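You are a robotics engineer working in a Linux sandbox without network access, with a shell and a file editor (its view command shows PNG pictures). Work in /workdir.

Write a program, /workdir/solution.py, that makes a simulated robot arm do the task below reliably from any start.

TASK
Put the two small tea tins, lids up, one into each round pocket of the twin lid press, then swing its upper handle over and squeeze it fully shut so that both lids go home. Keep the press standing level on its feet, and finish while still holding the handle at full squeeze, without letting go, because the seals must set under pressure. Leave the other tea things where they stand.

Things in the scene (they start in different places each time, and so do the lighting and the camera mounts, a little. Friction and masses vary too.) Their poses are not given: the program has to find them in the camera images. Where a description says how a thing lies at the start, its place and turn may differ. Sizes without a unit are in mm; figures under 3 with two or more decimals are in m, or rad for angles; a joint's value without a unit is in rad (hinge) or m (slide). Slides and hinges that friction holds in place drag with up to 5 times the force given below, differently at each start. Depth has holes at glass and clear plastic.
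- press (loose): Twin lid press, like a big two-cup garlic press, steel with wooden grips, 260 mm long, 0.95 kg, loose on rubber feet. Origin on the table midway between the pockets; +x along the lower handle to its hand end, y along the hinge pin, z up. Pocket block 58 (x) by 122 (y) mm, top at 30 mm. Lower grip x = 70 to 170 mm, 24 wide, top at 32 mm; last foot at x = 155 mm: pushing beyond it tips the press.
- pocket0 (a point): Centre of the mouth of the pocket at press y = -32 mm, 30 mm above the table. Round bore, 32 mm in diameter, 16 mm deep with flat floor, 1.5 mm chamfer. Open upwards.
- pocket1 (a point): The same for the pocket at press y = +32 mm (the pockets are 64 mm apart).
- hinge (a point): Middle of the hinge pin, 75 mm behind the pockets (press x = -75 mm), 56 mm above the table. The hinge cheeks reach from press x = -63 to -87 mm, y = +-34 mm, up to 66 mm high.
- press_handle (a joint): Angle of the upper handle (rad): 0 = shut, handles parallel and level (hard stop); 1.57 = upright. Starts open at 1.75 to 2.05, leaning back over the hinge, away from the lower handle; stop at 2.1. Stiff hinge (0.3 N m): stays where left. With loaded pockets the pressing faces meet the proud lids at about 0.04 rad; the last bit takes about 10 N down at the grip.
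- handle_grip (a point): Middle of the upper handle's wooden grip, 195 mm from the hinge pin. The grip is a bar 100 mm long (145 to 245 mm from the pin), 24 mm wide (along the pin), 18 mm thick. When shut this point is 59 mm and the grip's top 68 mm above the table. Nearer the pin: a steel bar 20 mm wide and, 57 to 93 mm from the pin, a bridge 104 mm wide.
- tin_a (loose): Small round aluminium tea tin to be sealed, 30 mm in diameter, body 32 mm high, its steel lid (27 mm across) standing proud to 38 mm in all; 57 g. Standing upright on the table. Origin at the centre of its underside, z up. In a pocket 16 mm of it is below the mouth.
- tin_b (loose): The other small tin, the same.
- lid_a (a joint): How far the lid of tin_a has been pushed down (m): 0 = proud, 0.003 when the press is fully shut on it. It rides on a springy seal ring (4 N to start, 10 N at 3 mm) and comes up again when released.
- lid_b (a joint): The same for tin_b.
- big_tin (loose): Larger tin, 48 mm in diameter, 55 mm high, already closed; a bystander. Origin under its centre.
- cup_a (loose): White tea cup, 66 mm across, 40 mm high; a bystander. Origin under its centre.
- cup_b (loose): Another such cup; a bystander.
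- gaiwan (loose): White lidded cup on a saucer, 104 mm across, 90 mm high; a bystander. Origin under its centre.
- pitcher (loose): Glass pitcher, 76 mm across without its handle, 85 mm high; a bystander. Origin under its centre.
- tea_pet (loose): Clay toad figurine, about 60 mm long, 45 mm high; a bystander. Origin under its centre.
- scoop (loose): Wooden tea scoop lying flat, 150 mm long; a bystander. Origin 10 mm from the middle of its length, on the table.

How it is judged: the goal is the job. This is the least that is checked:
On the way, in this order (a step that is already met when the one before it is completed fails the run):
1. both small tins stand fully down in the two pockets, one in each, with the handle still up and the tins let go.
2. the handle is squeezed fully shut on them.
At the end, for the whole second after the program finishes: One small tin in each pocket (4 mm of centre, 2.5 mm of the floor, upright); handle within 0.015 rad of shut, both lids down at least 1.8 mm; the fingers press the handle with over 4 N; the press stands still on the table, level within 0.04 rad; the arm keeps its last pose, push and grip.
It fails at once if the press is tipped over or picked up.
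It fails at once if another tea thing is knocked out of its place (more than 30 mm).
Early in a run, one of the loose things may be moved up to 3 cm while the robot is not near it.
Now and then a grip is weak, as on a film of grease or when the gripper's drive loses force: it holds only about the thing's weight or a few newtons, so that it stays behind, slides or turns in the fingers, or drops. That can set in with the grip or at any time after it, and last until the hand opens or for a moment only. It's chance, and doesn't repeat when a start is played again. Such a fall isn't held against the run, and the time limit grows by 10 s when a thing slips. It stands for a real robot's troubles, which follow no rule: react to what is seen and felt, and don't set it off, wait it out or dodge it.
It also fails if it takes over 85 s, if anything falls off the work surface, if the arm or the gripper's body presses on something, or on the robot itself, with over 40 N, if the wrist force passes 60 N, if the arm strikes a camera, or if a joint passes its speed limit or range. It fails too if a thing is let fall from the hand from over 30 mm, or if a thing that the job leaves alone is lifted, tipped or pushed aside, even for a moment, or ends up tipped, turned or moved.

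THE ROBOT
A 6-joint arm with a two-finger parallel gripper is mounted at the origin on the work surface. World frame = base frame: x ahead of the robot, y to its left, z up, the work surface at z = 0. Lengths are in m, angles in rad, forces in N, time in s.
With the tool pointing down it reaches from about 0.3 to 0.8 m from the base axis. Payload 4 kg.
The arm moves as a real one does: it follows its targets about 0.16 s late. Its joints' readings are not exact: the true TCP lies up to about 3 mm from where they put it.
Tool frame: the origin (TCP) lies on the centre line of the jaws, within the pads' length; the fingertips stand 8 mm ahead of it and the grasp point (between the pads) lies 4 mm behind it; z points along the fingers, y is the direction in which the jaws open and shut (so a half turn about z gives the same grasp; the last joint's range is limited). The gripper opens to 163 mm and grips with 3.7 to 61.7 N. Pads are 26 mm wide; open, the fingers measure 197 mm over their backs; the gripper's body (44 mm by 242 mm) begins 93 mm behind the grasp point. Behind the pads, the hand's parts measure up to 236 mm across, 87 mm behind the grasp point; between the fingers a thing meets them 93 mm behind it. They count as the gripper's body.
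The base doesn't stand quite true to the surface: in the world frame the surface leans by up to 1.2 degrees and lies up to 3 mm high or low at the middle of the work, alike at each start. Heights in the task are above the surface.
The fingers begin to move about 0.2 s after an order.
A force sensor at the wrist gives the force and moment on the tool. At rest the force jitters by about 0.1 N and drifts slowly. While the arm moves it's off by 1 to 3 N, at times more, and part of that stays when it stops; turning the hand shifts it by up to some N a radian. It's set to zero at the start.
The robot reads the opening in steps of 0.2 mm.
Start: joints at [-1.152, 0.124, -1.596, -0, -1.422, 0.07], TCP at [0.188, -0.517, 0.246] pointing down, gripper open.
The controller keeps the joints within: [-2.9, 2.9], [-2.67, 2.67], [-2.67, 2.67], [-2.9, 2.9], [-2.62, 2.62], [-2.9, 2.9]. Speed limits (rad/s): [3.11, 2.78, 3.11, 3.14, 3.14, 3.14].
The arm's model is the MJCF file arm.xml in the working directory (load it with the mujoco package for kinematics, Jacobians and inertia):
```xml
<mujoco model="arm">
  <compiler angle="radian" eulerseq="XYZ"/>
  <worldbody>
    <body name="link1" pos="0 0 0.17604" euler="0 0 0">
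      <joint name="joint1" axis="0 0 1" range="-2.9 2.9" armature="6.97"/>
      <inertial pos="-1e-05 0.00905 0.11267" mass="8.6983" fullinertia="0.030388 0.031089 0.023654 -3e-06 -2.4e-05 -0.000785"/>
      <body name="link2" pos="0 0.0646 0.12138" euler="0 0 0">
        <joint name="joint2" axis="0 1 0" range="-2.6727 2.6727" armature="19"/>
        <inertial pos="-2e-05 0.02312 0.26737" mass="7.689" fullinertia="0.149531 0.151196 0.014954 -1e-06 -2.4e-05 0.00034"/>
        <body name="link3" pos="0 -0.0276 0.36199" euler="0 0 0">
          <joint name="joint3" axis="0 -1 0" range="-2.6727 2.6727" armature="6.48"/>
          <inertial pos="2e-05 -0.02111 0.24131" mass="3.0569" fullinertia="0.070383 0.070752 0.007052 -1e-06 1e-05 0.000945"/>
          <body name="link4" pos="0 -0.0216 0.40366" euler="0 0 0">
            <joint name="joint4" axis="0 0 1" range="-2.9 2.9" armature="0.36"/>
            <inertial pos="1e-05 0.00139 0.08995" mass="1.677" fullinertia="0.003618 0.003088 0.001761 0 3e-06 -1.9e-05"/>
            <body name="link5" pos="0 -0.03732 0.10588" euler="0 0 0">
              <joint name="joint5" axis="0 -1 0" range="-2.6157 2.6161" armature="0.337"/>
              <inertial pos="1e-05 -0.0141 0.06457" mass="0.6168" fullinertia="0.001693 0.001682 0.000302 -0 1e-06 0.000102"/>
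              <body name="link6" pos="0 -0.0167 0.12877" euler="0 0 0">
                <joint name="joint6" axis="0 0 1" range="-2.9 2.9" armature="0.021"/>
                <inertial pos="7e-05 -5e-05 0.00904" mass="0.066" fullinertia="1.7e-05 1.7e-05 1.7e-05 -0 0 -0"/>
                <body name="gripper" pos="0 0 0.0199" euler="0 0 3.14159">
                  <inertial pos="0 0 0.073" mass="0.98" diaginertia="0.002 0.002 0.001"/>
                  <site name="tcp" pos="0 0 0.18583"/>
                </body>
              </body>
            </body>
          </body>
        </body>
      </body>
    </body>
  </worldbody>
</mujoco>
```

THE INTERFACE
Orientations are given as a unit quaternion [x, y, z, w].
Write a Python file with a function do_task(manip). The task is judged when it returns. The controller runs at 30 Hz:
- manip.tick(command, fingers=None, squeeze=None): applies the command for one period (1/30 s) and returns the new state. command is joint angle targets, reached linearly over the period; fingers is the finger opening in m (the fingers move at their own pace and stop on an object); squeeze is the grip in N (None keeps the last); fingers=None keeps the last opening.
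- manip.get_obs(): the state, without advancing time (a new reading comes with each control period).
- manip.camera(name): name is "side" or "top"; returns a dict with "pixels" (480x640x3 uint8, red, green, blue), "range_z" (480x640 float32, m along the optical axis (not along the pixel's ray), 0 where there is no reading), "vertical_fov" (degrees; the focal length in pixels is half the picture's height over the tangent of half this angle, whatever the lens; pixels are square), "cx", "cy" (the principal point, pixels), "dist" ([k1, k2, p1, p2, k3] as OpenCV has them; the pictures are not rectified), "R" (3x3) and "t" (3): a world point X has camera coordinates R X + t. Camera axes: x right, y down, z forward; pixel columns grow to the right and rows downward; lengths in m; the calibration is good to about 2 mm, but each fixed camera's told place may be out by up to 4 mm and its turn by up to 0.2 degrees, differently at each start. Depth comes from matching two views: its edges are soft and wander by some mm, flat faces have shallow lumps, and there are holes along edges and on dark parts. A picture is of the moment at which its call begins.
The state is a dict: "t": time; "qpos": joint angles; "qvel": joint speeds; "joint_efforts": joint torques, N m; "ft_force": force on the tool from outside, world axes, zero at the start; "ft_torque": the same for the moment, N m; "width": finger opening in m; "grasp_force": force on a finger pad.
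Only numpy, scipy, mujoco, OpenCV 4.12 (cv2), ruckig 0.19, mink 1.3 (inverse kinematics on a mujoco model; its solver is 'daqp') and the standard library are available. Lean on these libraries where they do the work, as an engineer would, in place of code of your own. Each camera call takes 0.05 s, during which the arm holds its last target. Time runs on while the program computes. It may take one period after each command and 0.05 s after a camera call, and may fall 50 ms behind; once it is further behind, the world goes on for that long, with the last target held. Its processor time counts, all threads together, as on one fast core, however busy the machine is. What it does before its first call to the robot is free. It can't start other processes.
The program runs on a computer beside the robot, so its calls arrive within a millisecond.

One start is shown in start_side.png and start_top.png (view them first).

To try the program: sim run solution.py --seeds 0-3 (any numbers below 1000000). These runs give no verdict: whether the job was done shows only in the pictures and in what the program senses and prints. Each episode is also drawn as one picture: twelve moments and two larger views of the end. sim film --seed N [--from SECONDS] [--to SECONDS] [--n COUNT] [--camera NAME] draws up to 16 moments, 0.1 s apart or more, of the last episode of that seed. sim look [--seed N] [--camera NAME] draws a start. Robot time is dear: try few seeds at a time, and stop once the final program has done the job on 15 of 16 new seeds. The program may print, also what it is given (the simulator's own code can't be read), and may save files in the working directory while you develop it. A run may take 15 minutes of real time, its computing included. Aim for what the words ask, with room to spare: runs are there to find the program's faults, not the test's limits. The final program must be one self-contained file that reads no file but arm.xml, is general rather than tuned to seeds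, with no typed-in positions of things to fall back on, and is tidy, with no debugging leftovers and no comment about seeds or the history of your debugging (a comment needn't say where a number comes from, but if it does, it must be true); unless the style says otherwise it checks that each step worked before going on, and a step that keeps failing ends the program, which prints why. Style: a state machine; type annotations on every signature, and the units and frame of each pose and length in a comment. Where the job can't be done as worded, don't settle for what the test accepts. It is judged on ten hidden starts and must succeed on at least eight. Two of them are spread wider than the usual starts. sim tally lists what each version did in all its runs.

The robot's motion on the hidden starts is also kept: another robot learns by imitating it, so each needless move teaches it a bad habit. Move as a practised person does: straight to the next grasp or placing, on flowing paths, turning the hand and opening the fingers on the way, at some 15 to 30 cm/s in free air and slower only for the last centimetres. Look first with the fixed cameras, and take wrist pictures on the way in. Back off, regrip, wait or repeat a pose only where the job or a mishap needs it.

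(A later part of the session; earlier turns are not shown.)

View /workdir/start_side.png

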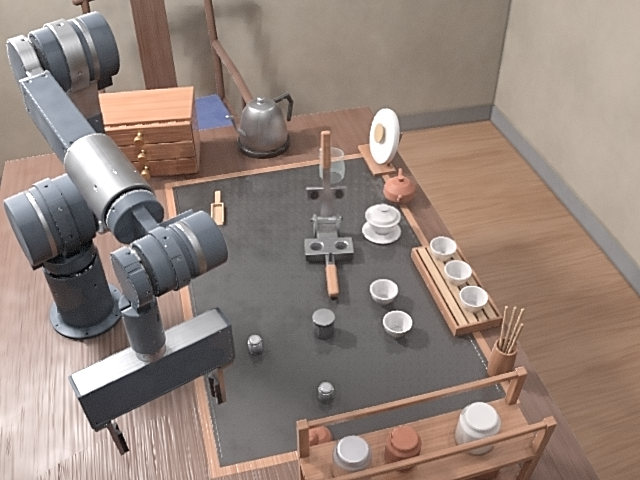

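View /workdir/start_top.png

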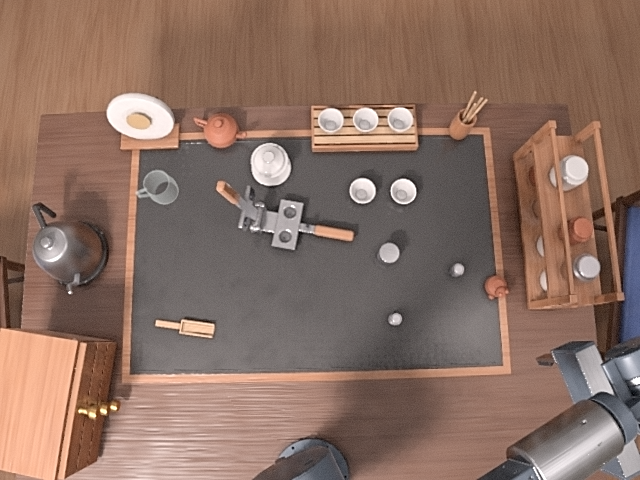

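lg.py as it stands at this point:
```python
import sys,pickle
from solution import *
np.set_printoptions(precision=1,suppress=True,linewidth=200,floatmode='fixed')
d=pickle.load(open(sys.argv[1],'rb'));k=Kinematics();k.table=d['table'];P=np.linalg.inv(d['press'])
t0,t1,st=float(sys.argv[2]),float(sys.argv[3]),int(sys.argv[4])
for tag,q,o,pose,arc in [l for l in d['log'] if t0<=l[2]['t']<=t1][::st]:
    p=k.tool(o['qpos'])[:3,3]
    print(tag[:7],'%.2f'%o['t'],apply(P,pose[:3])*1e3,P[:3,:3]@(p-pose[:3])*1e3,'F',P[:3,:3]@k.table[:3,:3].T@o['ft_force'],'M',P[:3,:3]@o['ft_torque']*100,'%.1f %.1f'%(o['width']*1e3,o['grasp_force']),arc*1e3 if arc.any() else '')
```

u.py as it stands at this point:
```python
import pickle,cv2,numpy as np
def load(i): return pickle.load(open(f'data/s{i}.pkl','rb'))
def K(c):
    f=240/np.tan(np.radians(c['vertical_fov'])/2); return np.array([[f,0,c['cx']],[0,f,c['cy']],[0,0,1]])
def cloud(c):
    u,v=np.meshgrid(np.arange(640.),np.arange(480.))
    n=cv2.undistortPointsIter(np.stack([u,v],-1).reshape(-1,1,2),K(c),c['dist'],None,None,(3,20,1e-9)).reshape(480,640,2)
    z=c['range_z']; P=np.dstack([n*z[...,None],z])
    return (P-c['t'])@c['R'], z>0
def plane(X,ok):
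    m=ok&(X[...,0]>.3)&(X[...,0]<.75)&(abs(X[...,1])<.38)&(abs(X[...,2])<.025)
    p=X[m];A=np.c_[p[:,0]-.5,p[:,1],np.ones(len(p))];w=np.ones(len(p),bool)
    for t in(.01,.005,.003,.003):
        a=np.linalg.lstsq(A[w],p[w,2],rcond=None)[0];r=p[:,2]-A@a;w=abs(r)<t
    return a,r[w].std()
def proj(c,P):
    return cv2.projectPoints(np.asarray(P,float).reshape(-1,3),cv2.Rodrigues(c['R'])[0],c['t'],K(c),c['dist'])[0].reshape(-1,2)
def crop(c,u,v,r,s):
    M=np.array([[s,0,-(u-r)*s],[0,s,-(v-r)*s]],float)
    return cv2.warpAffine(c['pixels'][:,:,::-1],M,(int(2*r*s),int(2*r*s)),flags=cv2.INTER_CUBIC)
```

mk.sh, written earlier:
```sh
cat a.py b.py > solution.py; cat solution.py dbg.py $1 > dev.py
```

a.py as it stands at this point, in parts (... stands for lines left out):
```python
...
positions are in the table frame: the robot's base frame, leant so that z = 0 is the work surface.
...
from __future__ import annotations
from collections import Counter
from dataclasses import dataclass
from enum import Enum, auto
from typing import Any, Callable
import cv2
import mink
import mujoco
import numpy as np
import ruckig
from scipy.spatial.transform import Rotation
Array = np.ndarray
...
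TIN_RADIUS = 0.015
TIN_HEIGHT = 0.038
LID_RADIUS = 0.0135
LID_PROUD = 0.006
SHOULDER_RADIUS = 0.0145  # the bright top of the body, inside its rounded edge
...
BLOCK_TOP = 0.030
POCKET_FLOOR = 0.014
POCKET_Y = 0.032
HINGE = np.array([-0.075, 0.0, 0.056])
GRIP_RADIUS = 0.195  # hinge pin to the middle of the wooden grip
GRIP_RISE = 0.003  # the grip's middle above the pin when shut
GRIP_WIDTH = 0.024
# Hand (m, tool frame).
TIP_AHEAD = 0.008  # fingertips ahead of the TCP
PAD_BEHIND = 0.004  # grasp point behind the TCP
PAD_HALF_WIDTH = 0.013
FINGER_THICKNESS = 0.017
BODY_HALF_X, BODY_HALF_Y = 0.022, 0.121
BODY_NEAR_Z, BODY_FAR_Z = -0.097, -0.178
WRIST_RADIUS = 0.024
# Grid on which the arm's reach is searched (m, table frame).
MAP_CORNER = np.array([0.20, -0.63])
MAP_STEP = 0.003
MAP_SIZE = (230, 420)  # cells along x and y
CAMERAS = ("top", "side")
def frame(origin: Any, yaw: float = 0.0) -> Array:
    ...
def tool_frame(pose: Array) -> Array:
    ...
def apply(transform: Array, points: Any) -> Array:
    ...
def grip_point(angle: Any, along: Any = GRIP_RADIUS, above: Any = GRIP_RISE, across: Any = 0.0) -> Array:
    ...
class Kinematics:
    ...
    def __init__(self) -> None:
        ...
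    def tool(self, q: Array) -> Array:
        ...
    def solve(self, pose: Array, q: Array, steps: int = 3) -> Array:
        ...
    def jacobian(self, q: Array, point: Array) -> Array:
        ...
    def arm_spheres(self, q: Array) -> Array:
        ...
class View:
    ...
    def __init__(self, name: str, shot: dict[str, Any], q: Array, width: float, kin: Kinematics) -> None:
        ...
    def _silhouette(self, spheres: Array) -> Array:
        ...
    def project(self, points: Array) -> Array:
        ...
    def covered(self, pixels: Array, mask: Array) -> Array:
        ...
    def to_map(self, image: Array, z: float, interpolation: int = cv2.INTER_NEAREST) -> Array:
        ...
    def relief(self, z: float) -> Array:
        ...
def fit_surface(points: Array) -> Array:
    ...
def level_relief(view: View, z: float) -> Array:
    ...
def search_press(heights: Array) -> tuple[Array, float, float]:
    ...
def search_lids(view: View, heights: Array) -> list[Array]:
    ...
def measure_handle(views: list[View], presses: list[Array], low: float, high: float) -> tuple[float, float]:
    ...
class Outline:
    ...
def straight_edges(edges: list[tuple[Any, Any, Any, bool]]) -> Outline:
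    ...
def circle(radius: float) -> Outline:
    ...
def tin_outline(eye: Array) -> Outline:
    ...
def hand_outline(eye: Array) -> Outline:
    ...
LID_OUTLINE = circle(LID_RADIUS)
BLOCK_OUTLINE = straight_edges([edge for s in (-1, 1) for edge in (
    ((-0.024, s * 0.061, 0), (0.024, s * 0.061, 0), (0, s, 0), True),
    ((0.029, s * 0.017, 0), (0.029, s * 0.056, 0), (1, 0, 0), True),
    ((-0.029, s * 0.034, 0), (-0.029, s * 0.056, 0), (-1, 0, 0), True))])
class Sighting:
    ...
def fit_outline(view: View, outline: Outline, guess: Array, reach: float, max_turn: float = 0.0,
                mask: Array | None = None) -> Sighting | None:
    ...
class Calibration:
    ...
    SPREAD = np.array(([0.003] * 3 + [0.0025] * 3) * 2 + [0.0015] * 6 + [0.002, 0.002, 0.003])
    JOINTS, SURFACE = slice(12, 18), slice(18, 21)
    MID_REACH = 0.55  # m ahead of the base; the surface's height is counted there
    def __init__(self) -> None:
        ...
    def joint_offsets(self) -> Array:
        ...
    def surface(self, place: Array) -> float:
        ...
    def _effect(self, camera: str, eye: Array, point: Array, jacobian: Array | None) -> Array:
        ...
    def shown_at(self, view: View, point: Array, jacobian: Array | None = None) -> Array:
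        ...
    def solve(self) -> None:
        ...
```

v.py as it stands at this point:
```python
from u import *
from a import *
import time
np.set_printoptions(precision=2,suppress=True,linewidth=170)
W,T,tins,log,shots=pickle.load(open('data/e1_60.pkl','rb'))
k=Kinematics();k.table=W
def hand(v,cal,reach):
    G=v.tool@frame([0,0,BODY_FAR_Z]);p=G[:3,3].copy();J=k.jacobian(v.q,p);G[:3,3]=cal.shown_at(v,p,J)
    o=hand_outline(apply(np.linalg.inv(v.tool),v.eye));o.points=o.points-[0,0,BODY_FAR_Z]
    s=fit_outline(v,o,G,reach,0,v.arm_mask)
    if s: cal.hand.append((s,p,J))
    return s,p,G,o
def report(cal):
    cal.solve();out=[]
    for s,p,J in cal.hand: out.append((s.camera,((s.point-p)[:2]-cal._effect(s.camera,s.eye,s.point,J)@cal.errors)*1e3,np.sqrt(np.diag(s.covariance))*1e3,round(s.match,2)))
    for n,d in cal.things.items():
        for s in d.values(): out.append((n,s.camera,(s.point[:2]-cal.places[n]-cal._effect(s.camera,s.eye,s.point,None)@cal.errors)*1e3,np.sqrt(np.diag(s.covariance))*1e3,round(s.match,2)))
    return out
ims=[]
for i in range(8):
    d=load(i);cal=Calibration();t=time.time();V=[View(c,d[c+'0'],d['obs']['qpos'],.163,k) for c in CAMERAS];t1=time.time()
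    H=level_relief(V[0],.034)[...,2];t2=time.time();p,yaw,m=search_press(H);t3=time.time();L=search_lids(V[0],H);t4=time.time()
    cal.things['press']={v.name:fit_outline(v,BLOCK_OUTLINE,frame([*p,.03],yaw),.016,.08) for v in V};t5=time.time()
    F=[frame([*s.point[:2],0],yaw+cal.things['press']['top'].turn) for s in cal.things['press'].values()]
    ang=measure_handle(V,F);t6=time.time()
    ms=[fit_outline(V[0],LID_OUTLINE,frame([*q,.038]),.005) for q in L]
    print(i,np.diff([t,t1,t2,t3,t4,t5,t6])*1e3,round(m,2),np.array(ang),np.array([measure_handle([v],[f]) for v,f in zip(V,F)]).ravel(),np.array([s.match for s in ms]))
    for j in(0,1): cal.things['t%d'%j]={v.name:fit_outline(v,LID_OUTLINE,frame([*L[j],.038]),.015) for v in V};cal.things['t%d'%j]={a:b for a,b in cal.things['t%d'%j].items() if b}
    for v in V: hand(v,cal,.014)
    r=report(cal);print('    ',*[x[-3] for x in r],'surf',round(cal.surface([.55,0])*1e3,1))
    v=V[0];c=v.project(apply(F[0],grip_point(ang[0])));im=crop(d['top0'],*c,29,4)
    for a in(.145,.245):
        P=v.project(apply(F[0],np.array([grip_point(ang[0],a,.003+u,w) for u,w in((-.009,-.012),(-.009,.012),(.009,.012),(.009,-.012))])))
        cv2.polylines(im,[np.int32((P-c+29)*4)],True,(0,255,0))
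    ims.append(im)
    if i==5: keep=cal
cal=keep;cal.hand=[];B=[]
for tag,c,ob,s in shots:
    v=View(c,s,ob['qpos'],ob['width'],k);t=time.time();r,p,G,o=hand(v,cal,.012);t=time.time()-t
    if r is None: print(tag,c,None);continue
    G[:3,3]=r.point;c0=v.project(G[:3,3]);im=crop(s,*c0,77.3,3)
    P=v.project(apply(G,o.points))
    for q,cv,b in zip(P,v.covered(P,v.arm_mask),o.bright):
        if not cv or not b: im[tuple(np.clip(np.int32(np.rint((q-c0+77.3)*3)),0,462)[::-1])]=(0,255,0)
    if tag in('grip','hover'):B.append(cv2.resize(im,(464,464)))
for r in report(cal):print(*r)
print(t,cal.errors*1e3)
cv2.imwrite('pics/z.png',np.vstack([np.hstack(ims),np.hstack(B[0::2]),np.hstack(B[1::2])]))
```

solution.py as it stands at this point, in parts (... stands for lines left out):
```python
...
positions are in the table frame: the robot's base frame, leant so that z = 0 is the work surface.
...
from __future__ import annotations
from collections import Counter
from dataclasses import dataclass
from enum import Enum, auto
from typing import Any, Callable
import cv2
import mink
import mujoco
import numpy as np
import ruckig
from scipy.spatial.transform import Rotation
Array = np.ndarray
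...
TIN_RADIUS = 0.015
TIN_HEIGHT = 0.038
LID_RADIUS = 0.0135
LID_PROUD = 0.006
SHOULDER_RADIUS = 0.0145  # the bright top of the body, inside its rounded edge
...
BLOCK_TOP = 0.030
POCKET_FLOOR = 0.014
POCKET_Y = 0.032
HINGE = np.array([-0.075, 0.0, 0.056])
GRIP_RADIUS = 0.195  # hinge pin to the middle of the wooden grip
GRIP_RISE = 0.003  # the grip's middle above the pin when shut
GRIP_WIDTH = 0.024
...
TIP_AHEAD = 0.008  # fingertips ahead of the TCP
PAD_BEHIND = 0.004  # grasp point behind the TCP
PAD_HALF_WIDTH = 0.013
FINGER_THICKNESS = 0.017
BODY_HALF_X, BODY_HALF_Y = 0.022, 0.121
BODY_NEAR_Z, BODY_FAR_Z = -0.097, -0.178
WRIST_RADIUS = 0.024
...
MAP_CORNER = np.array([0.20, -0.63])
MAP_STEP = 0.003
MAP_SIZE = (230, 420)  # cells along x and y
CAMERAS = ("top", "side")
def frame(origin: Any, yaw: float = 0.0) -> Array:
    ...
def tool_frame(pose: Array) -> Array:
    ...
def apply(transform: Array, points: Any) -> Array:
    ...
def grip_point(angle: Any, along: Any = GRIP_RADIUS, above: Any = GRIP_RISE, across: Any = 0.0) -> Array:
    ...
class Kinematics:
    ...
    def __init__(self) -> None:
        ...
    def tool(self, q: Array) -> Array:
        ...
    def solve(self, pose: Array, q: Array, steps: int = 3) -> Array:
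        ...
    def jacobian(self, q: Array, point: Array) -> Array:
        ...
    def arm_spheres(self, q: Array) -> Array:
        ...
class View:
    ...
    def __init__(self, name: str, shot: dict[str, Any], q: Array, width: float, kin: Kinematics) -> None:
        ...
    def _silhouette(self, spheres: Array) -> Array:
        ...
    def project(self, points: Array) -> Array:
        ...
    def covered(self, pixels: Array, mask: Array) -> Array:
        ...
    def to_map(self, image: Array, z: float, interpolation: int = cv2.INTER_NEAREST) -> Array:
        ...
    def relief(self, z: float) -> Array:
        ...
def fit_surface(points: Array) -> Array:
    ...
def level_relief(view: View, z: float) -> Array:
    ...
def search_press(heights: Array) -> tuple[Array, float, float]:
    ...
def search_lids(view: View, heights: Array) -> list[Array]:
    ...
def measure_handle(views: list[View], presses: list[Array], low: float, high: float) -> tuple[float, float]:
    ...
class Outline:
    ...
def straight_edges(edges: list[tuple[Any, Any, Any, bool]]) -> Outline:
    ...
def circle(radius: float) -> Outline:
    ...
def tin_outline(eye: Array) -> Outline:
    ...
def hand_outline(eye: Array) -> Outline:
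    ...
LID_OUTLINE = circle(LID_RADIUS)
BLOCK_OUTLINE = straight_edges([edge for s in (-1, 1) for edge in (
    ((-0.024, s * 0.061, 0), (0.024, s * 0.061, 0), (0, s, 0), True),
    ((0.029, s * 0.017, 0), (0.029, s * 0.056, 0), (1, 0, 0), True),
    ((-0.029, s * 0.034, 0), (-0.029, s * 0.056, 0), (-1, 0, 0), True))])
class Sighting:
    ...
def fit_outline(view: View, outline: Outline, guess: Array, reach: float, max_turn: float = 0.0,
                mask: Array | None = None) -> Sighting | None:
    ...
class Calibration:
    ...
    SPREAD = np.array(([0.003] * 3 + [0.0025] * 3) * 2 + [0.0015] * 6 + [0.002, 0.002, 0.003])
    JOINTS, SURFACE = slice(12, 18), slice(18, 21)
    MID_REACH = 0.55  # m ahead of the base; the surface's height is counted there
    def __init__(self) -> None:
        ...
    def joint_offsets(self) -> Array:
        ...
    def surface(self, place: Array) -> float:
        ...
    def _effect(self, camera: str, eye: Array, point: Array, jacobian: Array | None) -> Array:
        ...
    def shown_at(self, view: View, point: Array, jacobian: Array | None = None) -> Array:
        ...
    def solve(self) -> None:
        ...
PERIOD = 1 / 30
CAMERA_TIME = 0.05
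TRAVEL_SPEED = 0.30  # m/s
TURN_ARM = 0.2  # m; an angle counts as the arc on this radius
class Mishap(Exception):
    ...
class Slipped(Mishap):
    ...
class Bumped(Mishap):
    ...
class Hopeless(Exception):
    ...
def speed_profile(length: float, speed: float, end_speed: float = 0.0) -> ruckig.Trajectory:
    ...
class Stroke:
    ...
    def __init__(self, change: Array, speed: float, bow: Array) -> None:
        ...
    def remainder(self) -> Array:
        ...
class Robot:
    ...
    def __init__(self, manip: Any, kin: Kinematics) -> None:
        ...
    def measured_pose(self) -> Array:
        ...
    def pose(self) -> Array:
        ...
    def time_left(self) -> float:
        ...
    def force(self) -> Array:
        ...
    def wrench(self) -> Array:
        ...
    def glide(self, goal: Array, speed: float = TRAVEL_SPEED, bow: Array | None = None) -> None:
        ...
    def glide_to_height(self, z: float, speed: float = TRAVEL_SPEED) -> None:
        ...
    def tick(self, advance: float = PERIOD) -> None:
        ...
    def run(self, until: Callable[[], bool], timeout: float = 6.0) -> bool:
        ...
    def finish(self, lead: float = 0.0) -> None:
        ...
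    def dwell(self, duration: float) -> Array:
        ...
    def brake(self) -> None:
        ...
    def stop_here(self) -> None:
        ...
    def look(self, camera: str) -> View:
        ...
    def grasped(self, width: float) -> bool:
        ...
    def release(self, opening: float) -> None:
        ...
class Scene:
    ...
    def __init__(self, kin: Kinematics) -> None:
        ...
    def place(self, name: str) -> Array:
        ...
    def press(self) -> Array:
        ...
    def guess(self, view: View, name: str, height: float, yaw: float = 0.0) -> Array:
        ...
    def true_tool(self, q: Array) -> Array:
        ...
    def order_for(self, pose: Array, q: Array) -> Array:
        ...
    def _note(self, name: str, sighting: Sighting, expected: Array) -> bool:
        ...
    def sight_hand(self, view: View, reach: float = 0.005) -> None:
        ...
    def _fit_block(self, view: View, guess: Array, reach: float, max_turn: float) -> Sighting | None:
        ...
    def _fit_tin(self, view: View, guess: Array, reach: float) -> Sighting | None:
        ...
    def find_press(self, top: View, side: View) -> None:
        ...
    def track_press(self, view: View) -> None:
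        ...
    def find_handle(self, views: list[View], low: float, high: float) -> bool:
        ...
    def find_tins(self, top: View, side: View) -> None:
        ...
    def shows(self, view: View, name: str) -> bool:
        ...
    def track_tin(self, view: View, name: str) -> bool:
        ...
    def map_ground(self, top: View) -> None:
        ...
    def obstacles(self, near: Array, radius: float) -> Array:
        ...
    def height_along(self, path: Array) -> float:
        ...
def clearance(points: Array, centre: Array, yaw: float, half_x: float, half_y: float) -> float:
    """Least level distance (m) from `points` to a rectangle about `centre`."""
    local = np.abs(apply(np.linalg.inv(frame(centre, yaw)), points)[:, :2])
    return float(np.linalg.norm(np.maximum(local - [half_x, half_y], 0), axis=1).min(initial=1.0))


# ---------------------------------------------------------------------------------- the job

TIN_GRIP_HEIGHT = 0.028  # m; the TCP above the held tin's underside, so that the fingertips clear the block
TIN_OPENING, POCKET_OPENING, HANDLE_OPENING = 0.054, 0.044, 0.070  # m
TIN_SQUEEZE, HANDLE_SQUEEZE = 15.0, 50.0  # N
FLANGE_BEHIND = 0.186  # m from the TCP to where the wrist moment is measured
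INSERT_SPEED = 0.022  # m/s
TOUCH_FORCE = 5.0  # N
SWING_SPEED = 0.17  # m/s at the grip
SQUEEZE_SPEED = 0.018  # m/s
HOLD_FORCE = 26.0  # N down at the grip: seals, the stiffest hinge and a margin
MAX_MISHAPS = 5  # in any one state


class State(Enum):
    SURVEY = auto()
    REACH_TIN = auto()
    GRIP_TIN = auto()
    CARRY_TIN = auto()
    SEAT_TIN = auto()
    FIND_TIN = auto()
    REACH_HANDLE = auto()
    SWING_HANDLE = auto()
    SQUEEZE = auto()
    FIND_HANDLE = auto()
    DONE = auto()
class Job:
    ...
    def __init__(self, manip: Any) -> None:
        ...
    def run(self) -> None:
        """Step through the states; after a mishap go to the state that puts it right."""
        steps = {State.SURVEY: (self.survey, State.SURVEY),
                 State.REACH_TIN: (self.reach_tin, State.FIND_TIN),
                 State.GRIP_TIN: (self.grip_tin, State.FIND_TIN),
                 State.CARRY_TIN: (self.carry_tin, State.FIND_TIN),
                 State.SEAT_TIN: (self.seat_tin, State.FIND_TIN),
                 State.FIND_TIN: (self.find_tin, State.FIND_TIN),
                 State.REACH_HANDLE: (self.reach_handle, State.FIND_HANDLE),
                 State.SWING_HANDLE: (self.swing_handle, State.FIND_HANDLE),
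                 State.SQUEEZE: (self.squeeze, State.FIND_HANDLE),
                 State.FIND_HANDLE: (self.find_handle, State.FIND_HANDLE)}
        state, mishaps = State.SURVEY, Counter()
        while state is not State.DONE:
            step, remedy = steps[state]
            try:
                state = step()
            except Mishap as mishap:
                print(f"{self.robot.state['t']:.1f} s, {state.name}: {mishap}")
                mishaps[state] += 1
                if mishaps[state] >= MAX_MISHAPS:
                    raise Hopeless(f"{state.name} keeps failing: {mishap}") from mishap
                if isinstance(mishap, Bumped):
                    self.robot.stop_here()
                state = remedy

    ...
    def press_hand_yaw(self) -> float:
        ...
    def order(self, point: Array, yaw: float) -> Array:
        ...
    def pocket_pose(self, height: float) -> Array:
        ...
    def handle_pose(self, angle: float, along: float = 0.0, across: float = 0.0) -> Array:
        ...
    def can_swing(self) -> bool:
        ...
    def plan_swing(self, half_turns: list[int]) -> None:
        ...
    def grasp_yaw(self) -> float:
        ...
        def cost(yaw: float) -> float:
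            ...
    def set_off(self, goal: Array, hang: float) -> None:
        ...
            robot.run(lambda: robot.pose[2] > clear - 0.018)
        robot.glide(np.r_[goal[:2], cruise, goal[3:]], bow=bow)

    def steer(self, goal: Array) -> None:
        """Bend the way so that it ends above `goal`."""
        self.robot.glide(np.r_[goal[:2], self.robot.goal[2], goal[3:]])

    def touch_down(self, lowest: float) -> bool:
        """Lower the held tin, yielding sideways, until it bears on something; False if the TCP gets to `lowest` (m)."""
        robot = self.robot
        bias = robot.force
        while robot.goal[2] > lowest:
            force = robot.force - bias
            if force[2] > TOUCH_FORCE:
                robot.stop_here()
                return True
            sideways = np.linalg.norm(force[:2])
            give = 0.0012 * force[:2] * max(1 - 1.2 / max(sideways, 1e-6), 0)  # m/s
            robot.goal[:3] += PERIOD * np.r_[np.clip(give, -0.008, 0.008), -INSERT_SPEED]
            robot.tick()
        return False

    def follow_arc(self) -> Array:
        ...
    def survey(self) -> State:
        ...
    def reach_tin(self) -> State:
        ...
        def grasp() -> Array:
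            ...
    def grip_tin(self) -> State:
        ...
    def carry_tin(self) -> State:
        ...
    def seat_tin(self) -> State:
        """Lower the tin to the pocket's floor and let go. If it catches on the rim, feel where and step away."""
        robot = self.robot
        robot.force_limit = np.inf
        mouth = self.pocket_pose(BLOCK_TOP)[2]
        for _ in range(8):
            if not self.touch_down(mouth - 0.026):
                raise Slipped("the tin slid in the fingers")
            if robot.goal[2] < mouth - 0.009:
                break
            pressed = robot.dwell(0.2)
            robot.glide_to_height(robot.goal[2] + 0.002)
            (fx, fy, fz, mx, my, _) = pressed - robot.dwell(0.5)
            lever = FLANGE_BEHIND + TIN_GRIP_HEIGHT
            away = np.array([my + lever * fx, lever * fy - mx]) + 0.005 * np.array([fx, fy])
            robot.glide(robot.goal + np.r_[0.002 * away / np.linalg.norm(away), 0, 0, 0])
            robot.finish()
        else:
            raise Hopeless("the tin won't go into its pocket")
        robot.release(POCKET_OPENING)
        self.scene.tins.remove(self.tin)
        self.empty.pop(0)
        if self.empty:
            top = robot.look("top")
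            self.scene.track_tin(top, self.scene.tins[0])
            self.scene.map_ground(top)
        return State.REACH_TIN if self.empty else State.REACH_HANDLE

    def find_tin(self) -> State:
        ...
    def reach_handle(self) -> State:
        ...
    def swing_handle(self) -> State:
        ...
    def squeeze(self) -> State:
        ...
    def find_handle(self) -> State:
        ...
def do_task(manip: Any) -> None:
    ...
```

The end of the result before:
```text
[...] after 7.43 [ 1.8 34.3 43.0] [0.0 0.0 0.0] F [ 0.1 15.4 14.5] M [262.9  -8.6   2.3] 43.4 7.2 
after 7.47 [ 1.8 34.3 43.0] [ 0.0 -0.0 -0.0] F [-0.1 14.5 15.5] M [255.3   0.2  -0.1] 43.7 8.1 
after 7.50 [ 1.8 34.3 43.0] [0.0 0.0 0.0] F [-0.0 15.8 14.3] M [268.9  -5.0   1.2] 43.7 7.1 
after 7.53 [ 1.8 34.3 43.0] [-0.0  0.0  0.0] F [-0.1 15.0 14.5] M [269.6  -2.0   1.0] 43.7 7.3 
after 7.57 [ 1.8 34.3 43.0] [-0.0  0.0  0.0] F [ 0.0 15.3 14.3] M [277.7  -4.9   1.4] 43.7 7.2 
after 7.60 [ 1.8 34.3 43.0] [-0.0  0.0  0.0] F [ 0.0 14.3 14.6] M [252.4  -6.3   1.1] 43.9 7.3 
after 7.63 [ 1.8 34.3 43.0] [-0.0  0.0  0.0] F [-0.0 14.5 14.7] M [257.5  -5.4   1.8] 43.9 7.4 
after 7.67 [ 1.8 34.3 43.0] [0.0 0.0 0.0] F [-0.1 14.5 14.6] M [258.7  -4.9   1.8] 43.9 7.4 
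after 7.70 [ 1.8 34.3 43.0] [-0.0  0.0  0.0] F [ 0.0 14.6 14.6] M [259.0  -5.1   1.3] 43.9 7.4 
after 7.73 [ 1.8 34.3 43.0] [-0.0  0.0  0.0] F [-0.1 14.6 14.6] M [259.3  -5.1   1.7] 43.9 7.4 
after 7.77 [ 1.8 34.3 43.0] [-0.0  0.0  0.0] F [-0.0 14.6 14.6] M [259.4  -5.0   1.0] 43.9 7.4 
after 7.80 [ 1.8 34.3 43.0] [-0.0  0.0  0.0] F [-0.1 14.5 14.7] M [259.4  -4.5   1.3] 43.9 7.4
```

```bash
cd /workdir; python - <<'E'
s=open('a.py').read()
s=s.replace("-0.097, -0.178","-0.097, -0.1825")
open('a.py','w').write(s)
s=open('b.py').read()
s=s.replace('''    def touch_down(self, lowest: float) -> bool:
        """Lower the held tin, yielding sideways, until it bears on something; False if the TCP gets to `lowest` (m)."""
        robot = self.robot
        bias = robot.force
        while robot.goal[2] > lowest:
''','''    def touch_down(self, mouth: float) -> bool:
        """Lower the held tin, yielding sideways, until it bears on something; False if it never does.

        `mouth` is the TCP's height (m) with the tin at the pocket's mouth. The way is slowest there and at the floor.
        """
        robot = self.robot
        bias = robot.force
        while (depth := mouth - robot.goal[2]) < 0.026:
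''')
s=s.replace("np.r_[np.clip(give, -0.008, 0.008), -INSERT_SPEED]","np.r_[np.clip(give, -0.008, 0.008), -speed]")
s=s.replace("            robot.goal[:3] += PERIOD","            speed = np.interp(depth, (-0.006, -0.001, 0.004, 0.007, 0.012, 0.016), (0.03, 0.014, 0.014, 0.03, 0.03, 0.012))\n            robot.goal[:3] += PERIOD")
s=s.replace("INSERT_SPEED = 0.022  # m/s\n","").replace("self.touch_down(mouth - 0.026)","self.touch_down(mouth)")
s=s.replace('''                robot.stop_here()
                return True''','''                robot.stop_here()
                robot.goal[2] += 0.0003
                return True''')
open('b.py','w').write(s)
E
cat > res.py <<'E'
import sys,pickle
from solution import *
np.set_printoptions(precision=1,suppress=True,linewidth=200,floatmode='fixed')
for f in sys.argv[1:]:
    d=pickle.load(open(f,'rb'));cal=Calibration();cal.errors=d['errors'];print(f,d['errors']*1e3)
    for c in CAMERAS:
        out=[]
        for s,p,J in d['hand']:
            if s['camera']!=c: continue
            r=((s['point']-p)[:2]-cal._effect(c,s['eye'],s['point'],J)@cal.errors)*1e3
            w,V=np.linalg.eigh(s['covariance']);out.append(r if w[1]<.005**2 else np.array([r@V[:,0]*np.sign(V[1,0])]))
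        print('  hand',c,*out)
    print('  ',*[x for n,dd in d['things'].items() for c,s in dd.items() for x in (n,c[0],(s['point'][:2]-d['places'][n]-cal._effect(c,s['eye'],s['point'],None)@cal.errors)*1e3)])
E
sh mk.sh; sim run dev.py --seeds 5; python res.py data/r53837.pkl
```

```text
seed 5: ran (9.94 s, 0.16 s of it while the program computed)
  peaks (forces smoothed over 0.04 s; joint_speed as a share of its limit): {'wrist_N': 17.0, 'joint_speed': 0.33}
  printed:
      touch True depth 16.4 lat [0. 0.] Flat 0.6
    7.5 s, REACH_TIN: the hand met something
    Stopped lost
    survey@0.1 reach_tin@0.1 grip_tin@2.5 carry_tin@2.9 seat_tin@5.8 reach_tin@7.5 find_tin@7.5 end 7.5
      swing F max 0.0 med 0.0 arc [0. 0. 0.] pitch 0.5 th 1.78 F [10.8 -1.8 12.2] press [620.6 158.1] -1.72
      1s later [12.1 -2.8 11.9] 0.04389 6.05059474151858
    data/r53837.pkl
seed 5 drawn, picture: /workdir/pics/film_12_5.png
1 run
data/r53837.pkl [-0.0  0.3 -0.7  0.9 -0.0 -2.2  0.4 -0.7  0.6  1.9 -1.9  2.7  0.3  0.2  0.3  0.1  0.2  0.0 -0.0 -0.5 -1.1]
  hand top [0.2] [-0.2]
  hand side [-0.2 -0.1] [ 0.4 -0.3] [-0.1  0.5] [-0.1  0.1]
   press t [0.2 0.1] press s [-0.2 -0.2] tin1 t [-0.3 -0.0] tin1 s [0.3 0.3] tin2 t [-0.0 -0.0]
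```

```bash
cd /workdir; python lg.py data/r53837.pkl 6.8 7.6 1; python lg.py data/r53837.pkl 2.6 3.0 1;  cat > cr.py <<'E'
import sys
from u import *
from solution import *
d=pickle.load(open(sys.argv[1],'rb'));k=Kinematics();k.table=d['table'];ims=[]
for tag,c,o,s in d['shots']:
    if c=='side' and tag in('grip_tin','carry_tin','after'):
        p=apply(k.table,k.tool(o['qpos'])[:3,3]);ims.append(crop(s,*proj(s,p)[0],35,8))
cv2.imwrite('pics/z.png',np.hstack(ims))
E
python cr.py data/r53837.pkl
```

View /workdir/pics/z.png

```text
seat_ti 6.83 [-0.6 31.9 45.1] [-0.1  0.1  4.5] F [ 0.1  0.4 -0.6] M [ 4.6  0.2 -0.9] 28.7 15.0 
seat_ti 6.86 [-0.6 31.9 44.3] [-0.1  0.0  4.2] F [-0.4  0.6 -0.9] M [ 3.9  0.5 -1.5] 28.7 15.0 
seat_ti 6.89 [-0.6 31.9 43.7] [-0.0 -0.0  3.8] F [-0.2  0.5 -0.7] M [ 4.2  0.9 -0.4] 28.7 15.0 
seat_ti 6.92 [-0.6 31.9 43.1] [-0.0 -0.1  3.4] F [-0.1  0.3 -0.8] M [ 4.5  0.7 -0.6] 28.7 15.0 
seat_ti 6.96 [-0.6 31.9 42.6] [ 0.0 -0.1  2.9] F [-0.2  0.6 -0.8] M [ 5.0  1.5 -1.0] 28.7 15.0 
seat_ti 6.99 [-0.6 31.9 42.2] [ 0.0 -0.2  2.4] F [-0.3  0.5 -0.7] M [ 3.7  0.7 -0.5] 28.7 15.0 
seat_ti 7.03 [-0.6 31.9 41.8] [ 0.1 -0.2  2.0] F [-0.1  0.7 -0.7] M [ 3.5  0.0 -0.8] 28.7 15.0 
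seat_ti 7.06 [-0.6 31.9 41.4] [ 0.1 -0.2  1.8] F [-0.1  0.3 -0.4] M [ 4.4  0.2 -1.1] 28.7 15.0 
seat_ti 7.09 [-0.6 31.9 41.0] [ 0.1 -0.2  1.7] F [ 0.2  0.2 -0.4] M [ 4.2  0.2 -1.2] 28.7 15.0 
seat_ti 7.12 [-0.6 31.9 40.6] [ 0.1 -0.2  1.7] F [ 0.2  0.3 -0.3] M [ 4.7  0.1 -1.3] 28.7 15.0 
seat_ti 7.16 [-0.6 31.9 40.2] [ 0.0 -0.1  1.8] F [ 0.1 -0.1  1.8] M [-4.6 -1.2 -1.3] 28.7 15.0 
seat_ti 7.19 [-0.6 31.9 39.8] [-0.0  0.0  2.1] F [0.0 0.3 8.3] M [-22.0  -5.9  -0.9] 28.7 18.8 
seat_ti 7.22 [-0.7 31.9 42.2] [-0.1  0.1 -0.3] F [ 0.5 -0.2 12.4] M [-41.8 -11.1  -0.9] 28.7 19.1 
seat_ti 7.26 [-0.7 31.9 42.2] [-0.1  0.2 -0.3] F [ 0.5 -0.1 12.6] M [-41.8 -10.8  -0.9] 28.7 18.0 
seat_ti 7.29 [-0.7 31.9 42.2] [-0.1  0.2 -0.3] F [ 0.4  0.0 12.6] M [-39.4 -10.9  -0.5] 28.7 17.5 
seat_ti 7.33 [-0.7 31.9 42.2] [-0.1  0.2 -0.3] F [ 0.4  0.1 12.6] M [-36.8 -12.0  -0.4] 28.7 17.2 
seat_ti 7.36 [-0.7 31.9 42.2] [-0.1  0.3 -0.3] F [ 0.4  0.1 12.5] M [-35.8 -12.0  -0.6] 28.7 17.1 
seat_ti 7.39 [-0.7 31.9 42.2] [-0.1  0.3 -0.3] F [ 0.4  0.1 12.3] M [-35.6 -11.5  -0.3] 28.7 17.0 
seat_ti 7.42 [-0.7 31.9 42.2] [-0.2  0.6 -0.3] F [2.1 8.3 9.7] M [152.6 -36.0   4.6] 31.0 4.9 
seat_ti 7.46 [-0.7 31.9 42.2] [-0.5  1.2 -0.2] F [ 1.3 10.1 10.9] M [174.5 -29.7   5.7] 35.3 5.5 
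reach_t 7.54 [-0.7 31.9 42.4] [-0.7  1.6 -0.3] F [ 0.1 10.9 12.2] M [190.5 -10.0   1.9] 42.4 6.1 
after 7.58 [-1.3 33.5 42.1] [-0.0  0.0  0.0] F [-0.1 11.1 12.1] M [190.9  -7.1   2.3] 43.1 6.1 
grip_ti 2.67 [ 441.2 -215.2   28.9] [ 0.2 -0.3 -0.0] F [0.0 0.6 0.2] M [ 5.1 -0.2 -1.8] 53.3 0.0 
grip_ti 2.76 [ 441.2 -215.2   28.9] [ 0.3 -0.1 -0.0] F [0.1 0.4 0.1] M [ 3.7 -0.9 -0.9] 41.7 0.0 
grip_ti 2.79 [ 441.2 -215.2   28.9] [ 0.2 -0.1 -0.0] F [0.1 0.5 0.2] M [ 4.3 -0.2 -1.6] 35.8 0.0 
grip_ti 2.83 [ 441.2 -215.2   28.9] [ 0.2 -0.0 -0.0] F [ 0.5  2.4 -0.3] M [25.0 -2.8 -1.3] 29.5 0.1 
grip_ti 2.86 [ 441.2 -215.2   28.9] [ 0.1  0.0 -0.0] F [0.3 0.3 0.9] M [ 1.1 -4.8 -1.3] 28.7 15.0 
grip_ti 2.89 [ 441.2 -215.2   28.9] [ 0.1  0.0 -0.0] F [0.3 0.3 0.9] M [ 0.5 -6.1 -1.1] 28.7 15.0 
carry_t 2.92 [ 441.2 -215.2   29.0] [ 0.1  0.0 -0.1] F [0.4 0.4 1.0] M [ 0.9 -5.7 -1.0] 28.7 15.0 
carry_t 2.96 [ 441.2 -215.2   29.2] [ 0.1  0.0 -0.3] F [0.2 0.4 0.9] M [ 0.6 -5.3 -1.6] 28.7 15.0 
carry_t 2.99 [ 441.2 -215.2   29.8] [ 0.1  0.0 -0.9] F [0.4 0.3 1.0] M [ 0.8 -5.5 -0.6] 28.7 15.0
```

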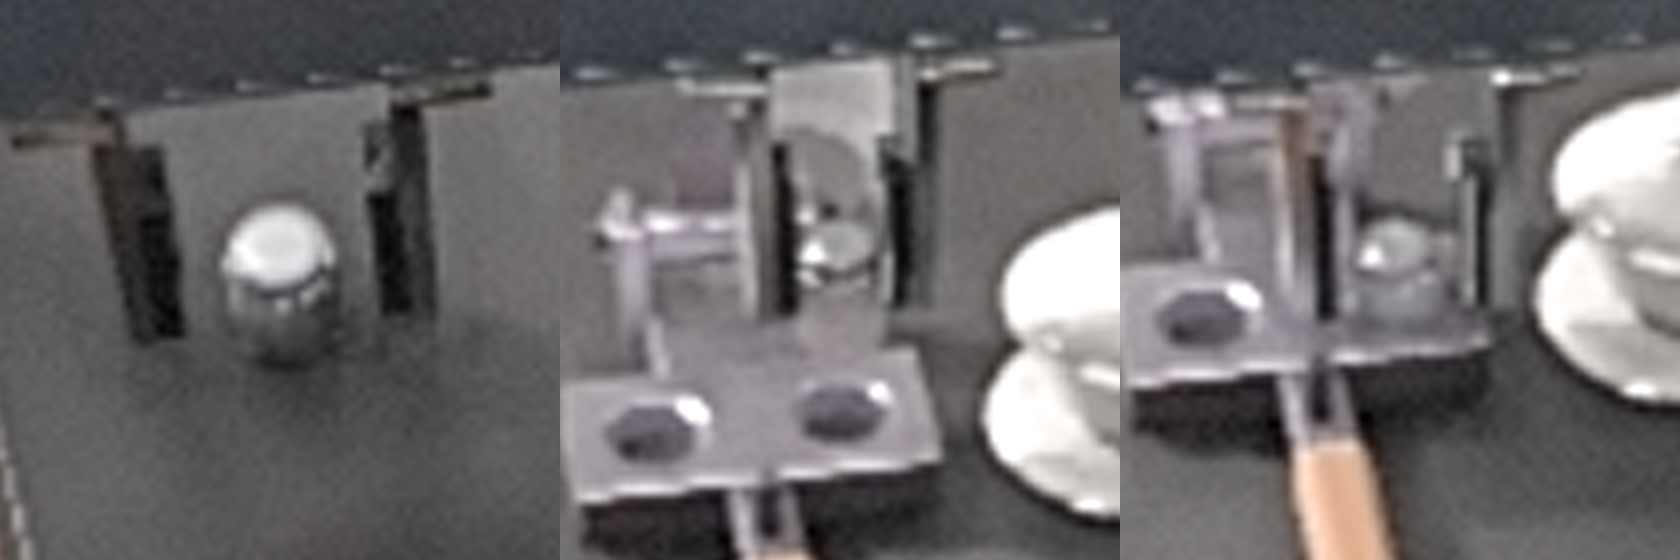

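```bash
cd /workdir; cat > v4.py <<'E'
from u import *
import solution as S
from solution import *
np.set_printoptions(precision=1,suppress=True,linewidth=200,floatmode='fixed')
W,T,tins,log,shots=pickle.load(open('data/e1_60.pkl','rb'))
r=pickle.load(open('data/r53837.pkl','rb'))
k=Kinematics();k.table=W
for Z in(-.174,-.178,-.1825):
  S.BODY_FAR_Z=Z
  for nm,sh in(('e1',shots),('r',r['shots'])):
    sc=Scene(k);V=[View(c,s,o['qpos'],o['width'],k) for _,c,o,s in sh]
    sc.find_press(*V[:2]);sc.sight_hand(V[1],.014);sc.sight_hand(V[0],.014);sc.find_tins(*V[:2]);out=[]
    for v in V[2:]:
        n=len(sc.cal.hand);sc.sight_hand(v);out.append(v.name[0]+str(len(sc.cal.hand)-n))
    J=k.jacobian(V[-1].q,V[-1].tool[:3,3])
    print(Z,nm,*out,'surf',sc.place('press')[2]*1e3,'dq',J@sc.cal.joint_offsets*1e3,sc.cal.errors*1e3)
  o=[]
  for i in range(8):
    d=load(i);sc=Scene(k);V=[View(c,d[c+'0'],d['obs']['qpos'],.163,k) for c in CAMERAS]
    sc.find_press(*V[:2]);sc.find_tins(*V[:2]);a=sc.cal.surface([.55,0]);sc.sight_hand(V[1],.014);sc.sight_hand(V[0],.014);o.append((a,sc.cal.surface([.55,0])))
  print(np.array(o).T*1e3,np.mean(o,0)*1e3)
# side elevation of the hand
B=[]
for i in (0,2,3,5):
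    d=load(i);v=View('side',d['side0'],d['obs']['qpos'],.163,k);F=v.tool
    for x in(.022,.013):
        sg=np.sign((v.eye-F[:3,3])@F[:3,0]);z,y=np.meshgrid(np.arange(-.2,.03,.00025),np.arange(.06,.115,.00025))
        im=cv2.remap(v.rgb[:,:,::-1],np.float32(v.project(apply(F,np.dstack([0*z+sg*x,-y,z])))),None,cv2.INTER_CUBIC)
        for zz in(-.178,-.097,.008):cv2.line(im,(int((zz+.2)/.00025),0),(int((zz+.2)/.00025),220),(0,255,0))
        B.append(im)
cv2.imwrite('pics/z.png',np.hstack([np.vstack(B[0::2]),np.vstack(B[1::2])]))
E
python v4.py
```

View /workdir/pics/z.png

```text
-0.174 e1 t1 s1 t1 s1 t1 s1 t1 s1 t1 s1 t1 s1 t1 s1 t1 s1 t1 s1 surf -8.060968018456306 dq [ 0.7 -0.6  1.0] [ 0.6  0.2  4.0  0.9 -0.4 -1.6  0.6 -0.7  5.9  3.7  0.1 -0.2 -0.5 -0.4  1.6 -0.1  0.3 -0.0 -0.2 -1.5 -7.8]
-0.174 r t0 s1 t1 s1 t1 s1 t1 t1 s1 surf -7.938184581218152 dq [1.3 0.2 1.5] [ 0.8 -0.3  4.9  1.0 -0.1 -1.4  0.1  0.1  4.8  3.4 -1.1  0.5 -0.3 -1.1  1.7 -0.1  0.4 -0.0 -0.2 -1.0 -7.8]
[[ 0.1 -1.0  1.2  0.8  0.3  0.4  1.3  0.8]
 [-2.2 -3.5 -1.4 -2.0 -1.4 -4.9 -0.6 -1.4]] [ 0.5 -2.2]
-0.178 e1 t1 s1 t1 s1 t1 s1 t1 s1 t1 s1 t1 s1 t1 s1 t1 s1 t1 s1 surf -4.74744295301044 dq [ 0.1 -0.3  0.2] [ 0.5  0.2  1.0  1.0 -0.8 -1.8  0.8 -1.8  4.5  3.2 -0.1  0.3 -0.4  0.0  0.4 -0.1  0.1 -0.0 -0.1 -1.6 -4.5]
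-0.178 r t0 s1 t1 s1 t1 s1 t1 t1 s1 surf -4.73409792098972 dq [0.9 0.2 1.1] [-0.1 -0.3  3.5  0.6 -0.3 -1.4  0.5 -0.6  3.0  2.8 -0.9  1.0 -0.1 -0.7  1.2 -0.1  0.3  0.0 -0.1 -0.5 -4.6]
[[ 0.1 -1.0  1.2  0.8  0.3  0.4  1.3  0.8]
 [-1.3 -2.4 -0.3 -0.9 -0.5 -0.7  0.3 -0.4]] [ 0.5 -0.8]
-0.1825 e1 t1 s1 t1 s1 t1 s1 t1 s1 t1 s1 t1 s1 t1 s1 t1 s1 t1 s1 surf -1.209083320065675 dq [-0.4 -0.0 -0.6] [ 0.7  0.7 -1.8  0.7 -0.5 -1.9  0.4 -2.5  2.1  2.7 -0.6  0.8 -0.4  0.8 -0.4  0.0  0.1 -0.0  0.0 -1.5 -0.9]
-0.1825 r t0 s1 t1 s1 t1 s1 t1 t1 s1 surf -0.9340522974486754 dq [-0.1 -0.3 -0.3] [ 0.3  0.6 -0.5  0.7 -0.3 -2.3  0.1 -1.6  1.1  2.4 -1.6  1.5 -0.3  0.2 -0.3  0.0  0.1 -0.0  0.0 -0.9 -0.8]
[[ 0.1 -1.0  1.2  0.8  0.3  0.4  1.3  0.8]
 [-0.2 -1.4  0.9  0.2  0.6  0.4  1.0  0.8]] [0.5 0.3]
```

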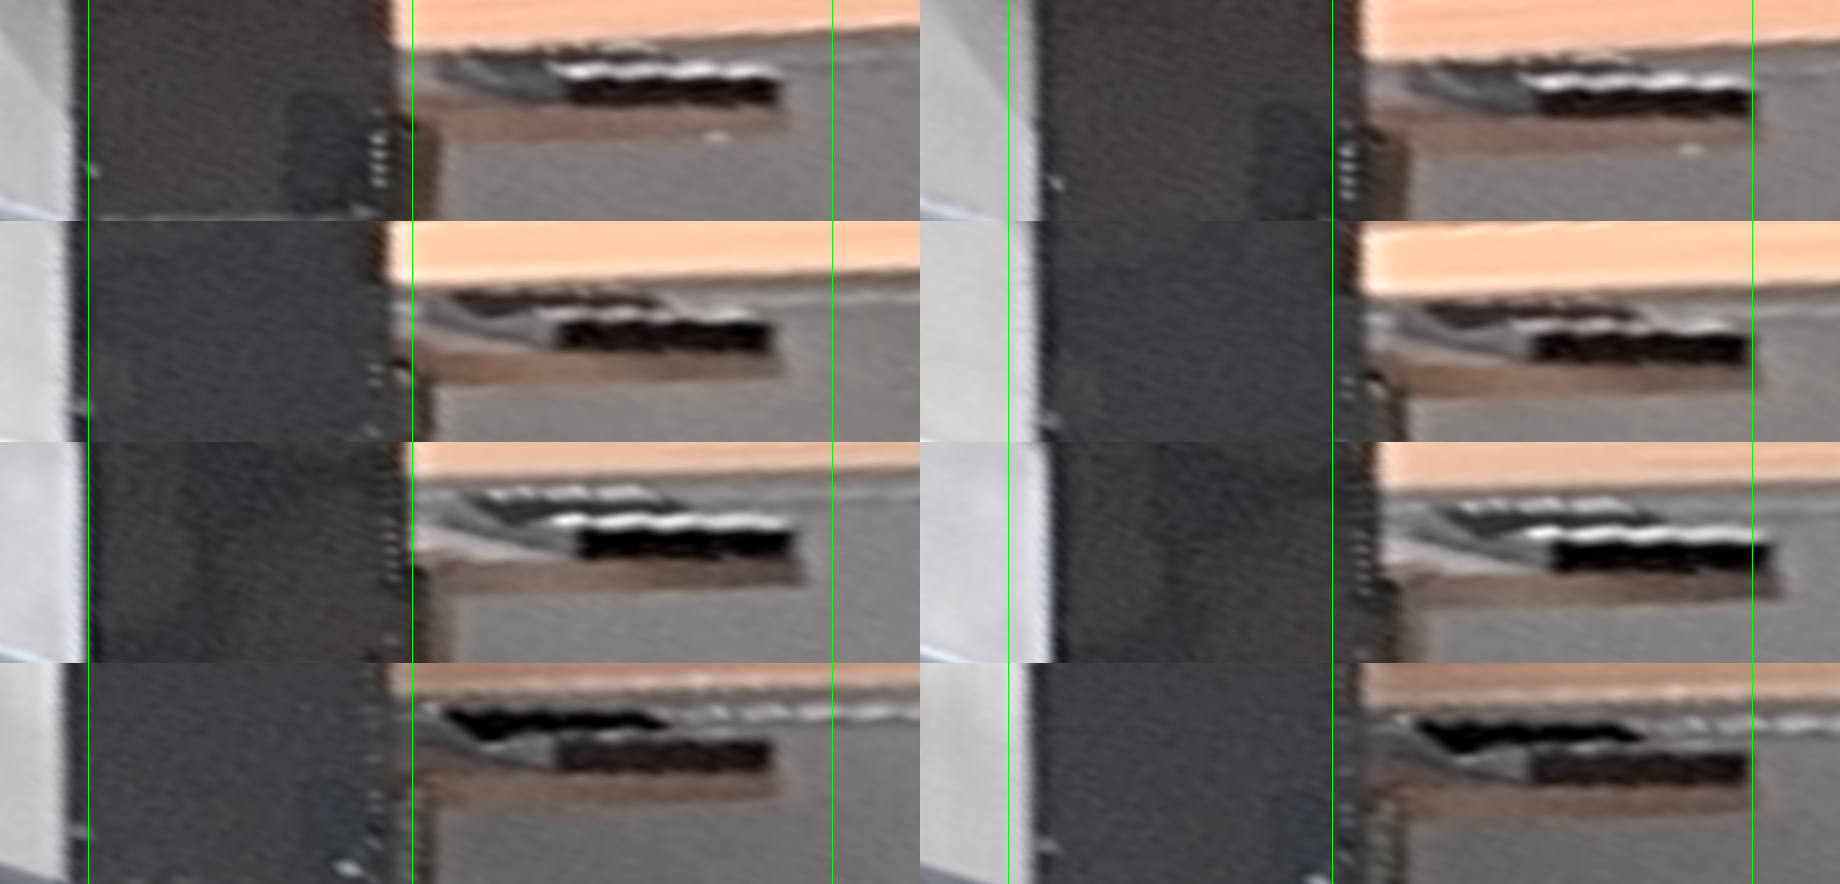

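```bash
cd /workdir; cat > v5.py <<'E'
from u import *
from solution import *
np.set_printoptions(precision=2,suppress=True,linewidth=200,floatmode='fixed')
r=pickle.load(open('data/r53837.pkl','rb'));k=Kinematics()
print(r['table'],r['press'][:3,3]*1e3)
for l in r['log']:
    if abs(l[2]['t']-2.86)<.02 or abs(l[2]['t']-7.3)<.02: print(k.tool(l[2]['qpos'])[:3,3]*1e3,l[3]*1e3,k.tool(l[2]['qpos'])[:3,:3])
W,T,tins,log,shots=pickle.load(open('data/e1_60.pkl','rb'));print(W)
for j in(125,312):print(k.tool(log[j][3]['qpos'])[:3,3]*1e3)
for i in range(8):
    d=load(i);print(*[fit_surface(View(c,d[c+'0'],d['obs']['qpos'],.163,k).relief(0))*1e3 for c in CAMERAS])
E
python v5.py
```

```text
[[ 1.00 -0.00  0.02  0.00]
 [-0.00  1.00  0.00  0.00]
 [-0.02 -0.00  1.00  0.01]
 [ 0.00  0.00  0.00  1.00]] [620.64 158.05  -1.20]
[ 342.55 -246.28   31.39] [  342.16  -246.19    27.73 -1720.28     0.00] [[-0.15 -0.99 -0.02]
 [-0.99  0.15 -0.00]
 [ 0.00  0.02 -1.00]]
[653.12 154.11  38.82] [  652.30   153.97    41.02 -1720.11     0.00] [[-0.15 -0.99 -0.02]
 [-0.99  0.15 -0.00]
 [ 0.00  0.01 -1.00]]
[[ 1.00 -0.00  0.02  0.00]
 [-0.00  1.00  0.00  0.00]
 [-0.02 -0.00  1.00  0.01]
 [ 0.00  0.00  0.00  1.00]]
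[ 610.98 -364.52   27.45]
[634.92 168.29  55.03]
[-16.46  -1.45   2.76] [-16.32  -2.66   6.31]
[-18.48   0.20  10.14] [-15.12  -3.82  11.32]
[-14.18  -3.48  13.43] [-9.90 -1.87  8.71]
[-16.34  -6.44  16.66] [-16.53  -5.74   6.69]
[-18.19  -3.45  16.51] [-19.15  -1.90  18.53]
[-17.30  -2.07  10.22] [-14.85  -1.51  15.96]
[-16.75  -6.53  17.85] [-10.81  -5.34  14.39]
[-14.04  -3.55   1.43] [-13.91  -2.81  11.11]
```

```bash
cd /workdir; sed -i 's/^TIN_GRIP_HEIGHT = 0.028/TIN_GRIP_HEIGHT = 0.031/' b.py; sed -i 's/-0.097, -0.1825/-0.097, -0.182/' a.py
cat > h1.py <<'E'
def HOOK(job,sp):
    rel=job.robot.release
    def release(o):
        r=job.robot;rel(o);f0=r.dwell(.4)
        while r.force[2]-f0[2]<3 and r.goal[2]>.03: r.goal[2]-=.00015;r.tick()
        t=job.scene.true_tool(r.state['qpos']);print('  tip contact TCP',apply(np.linalg.inv(job.scene.press),t[:3,3])*1e3,'surf %.1f'%(job.scene.press[2,3]*1e3),'raw',job.kin.tool(r.state['qpos'])[:3,3]*1e3,(r.wrench-f0)*[1,1,1,100,100,100])
        r.goal[2]+=.003;r.dwell(.4)
    job.robot.release=release
E
sh mk.sh h1.py; sim run dev.py --seeds 5,1
```

```text
seed 5: ran (20.92 s, 0.14 s of it while the program computed)
  peaks (forces smoothed over 0.04 s; joint_speed as a share of its limit): {'wrist_N': 16.91, 'joint_speed': 0.33}
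  printed:
      touch True depth 16.2 lat [-0.1 -0. ] Flat 1.7
      tip contact TCP [-0.4 32.  42.4] surf -1.5 raw [651.4 153.6  40.8] [ 0.3  0.4  3.3  3.8  8.3 -1.2]
      touch True depth 16.4 lat [-0.1 -0. ] Flat 2.0
      tip contact TCP [ -0.6 -31.8  41.9] surf -1.5 raw [588.8 163.4  40.4] [ -2.7  -0.5  10.  -18.   34.4  -3.5]
    18.5 s, REACH_HANDLE: the hand met something
    Stopped lost handle
    survey@0.1 reach_tin@0.1 grip_tin@2.4 carry_tin@2.8 seat_tin@5.7 reach_tin@9.0 grip_tin@11.8 carry_tin@12.2 seat_tin@15.3 reach_handle@18.5 find_handle@18.5 end 18.5
      swing F max 0.0 med 0.0 arc [0. 0. 0.] pitch 0.5 th 1.78 F [-1.8 -0.  15.2] press [620.3 158.2] -1.72
      1s later [-1.   0.1 14.7] 0.044055 7.362078934467604
    data/r53837.pkl
seed 1: ran (20.74 s, 0.16 s of it while the program computed)
  peaks (forces smoothed over 0.04 s; joint_speed as a share of its limit): {'wrist_N': 13.41, 'joint_speed': 0.34}
  printed:
      touch True depth 0.3 lat [0.3 0.1] Flat 1.1
      touch True depth 0.1 lat [-0.8 -0.5] Flat 1.9
      touch True depth 0.1 lat [-0.4 -0.3] Flat 1.7
      touch True depth 0.3 lat [-0.1  0.9] Flat 1.8
      touch True depth 15.9 lat [-0.1 -0.1] Flat 2.8
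      tip contact TCP [-2.8 34.6 40.5] surf 0.2 raw [633.8 257.1  40.8] [ -0.8   0.1   4.2 -10.4  24.7  -2. ]
    18.3 s, GRIP_TIN: no tin between the fingers
    Stopped lost
    survey@0.1 reach_tin@0.1 grip_tin@2.6 carry_tin@3.1 seat_tin@6.7 reach_tin@14.9 grip_tin@17.9 find_tin@18.3 end 18.3
      swing F max 0.0 med 0.0 arc [0. 0. 0.] pitch 0.5 th 1.85 F [-1.1 -0.3  0. ] press [610.5 231.3] -0.81
      1s later [-0.6 -0.3  1.4] 0.021615 12.040499970316887
    data/r36572.pkl
seed 1 drawn, picture: /workdir/pics/film_14_1.png
seed 5 drawn, picture: /workdir/pics/film_14_5.png
2 run
```

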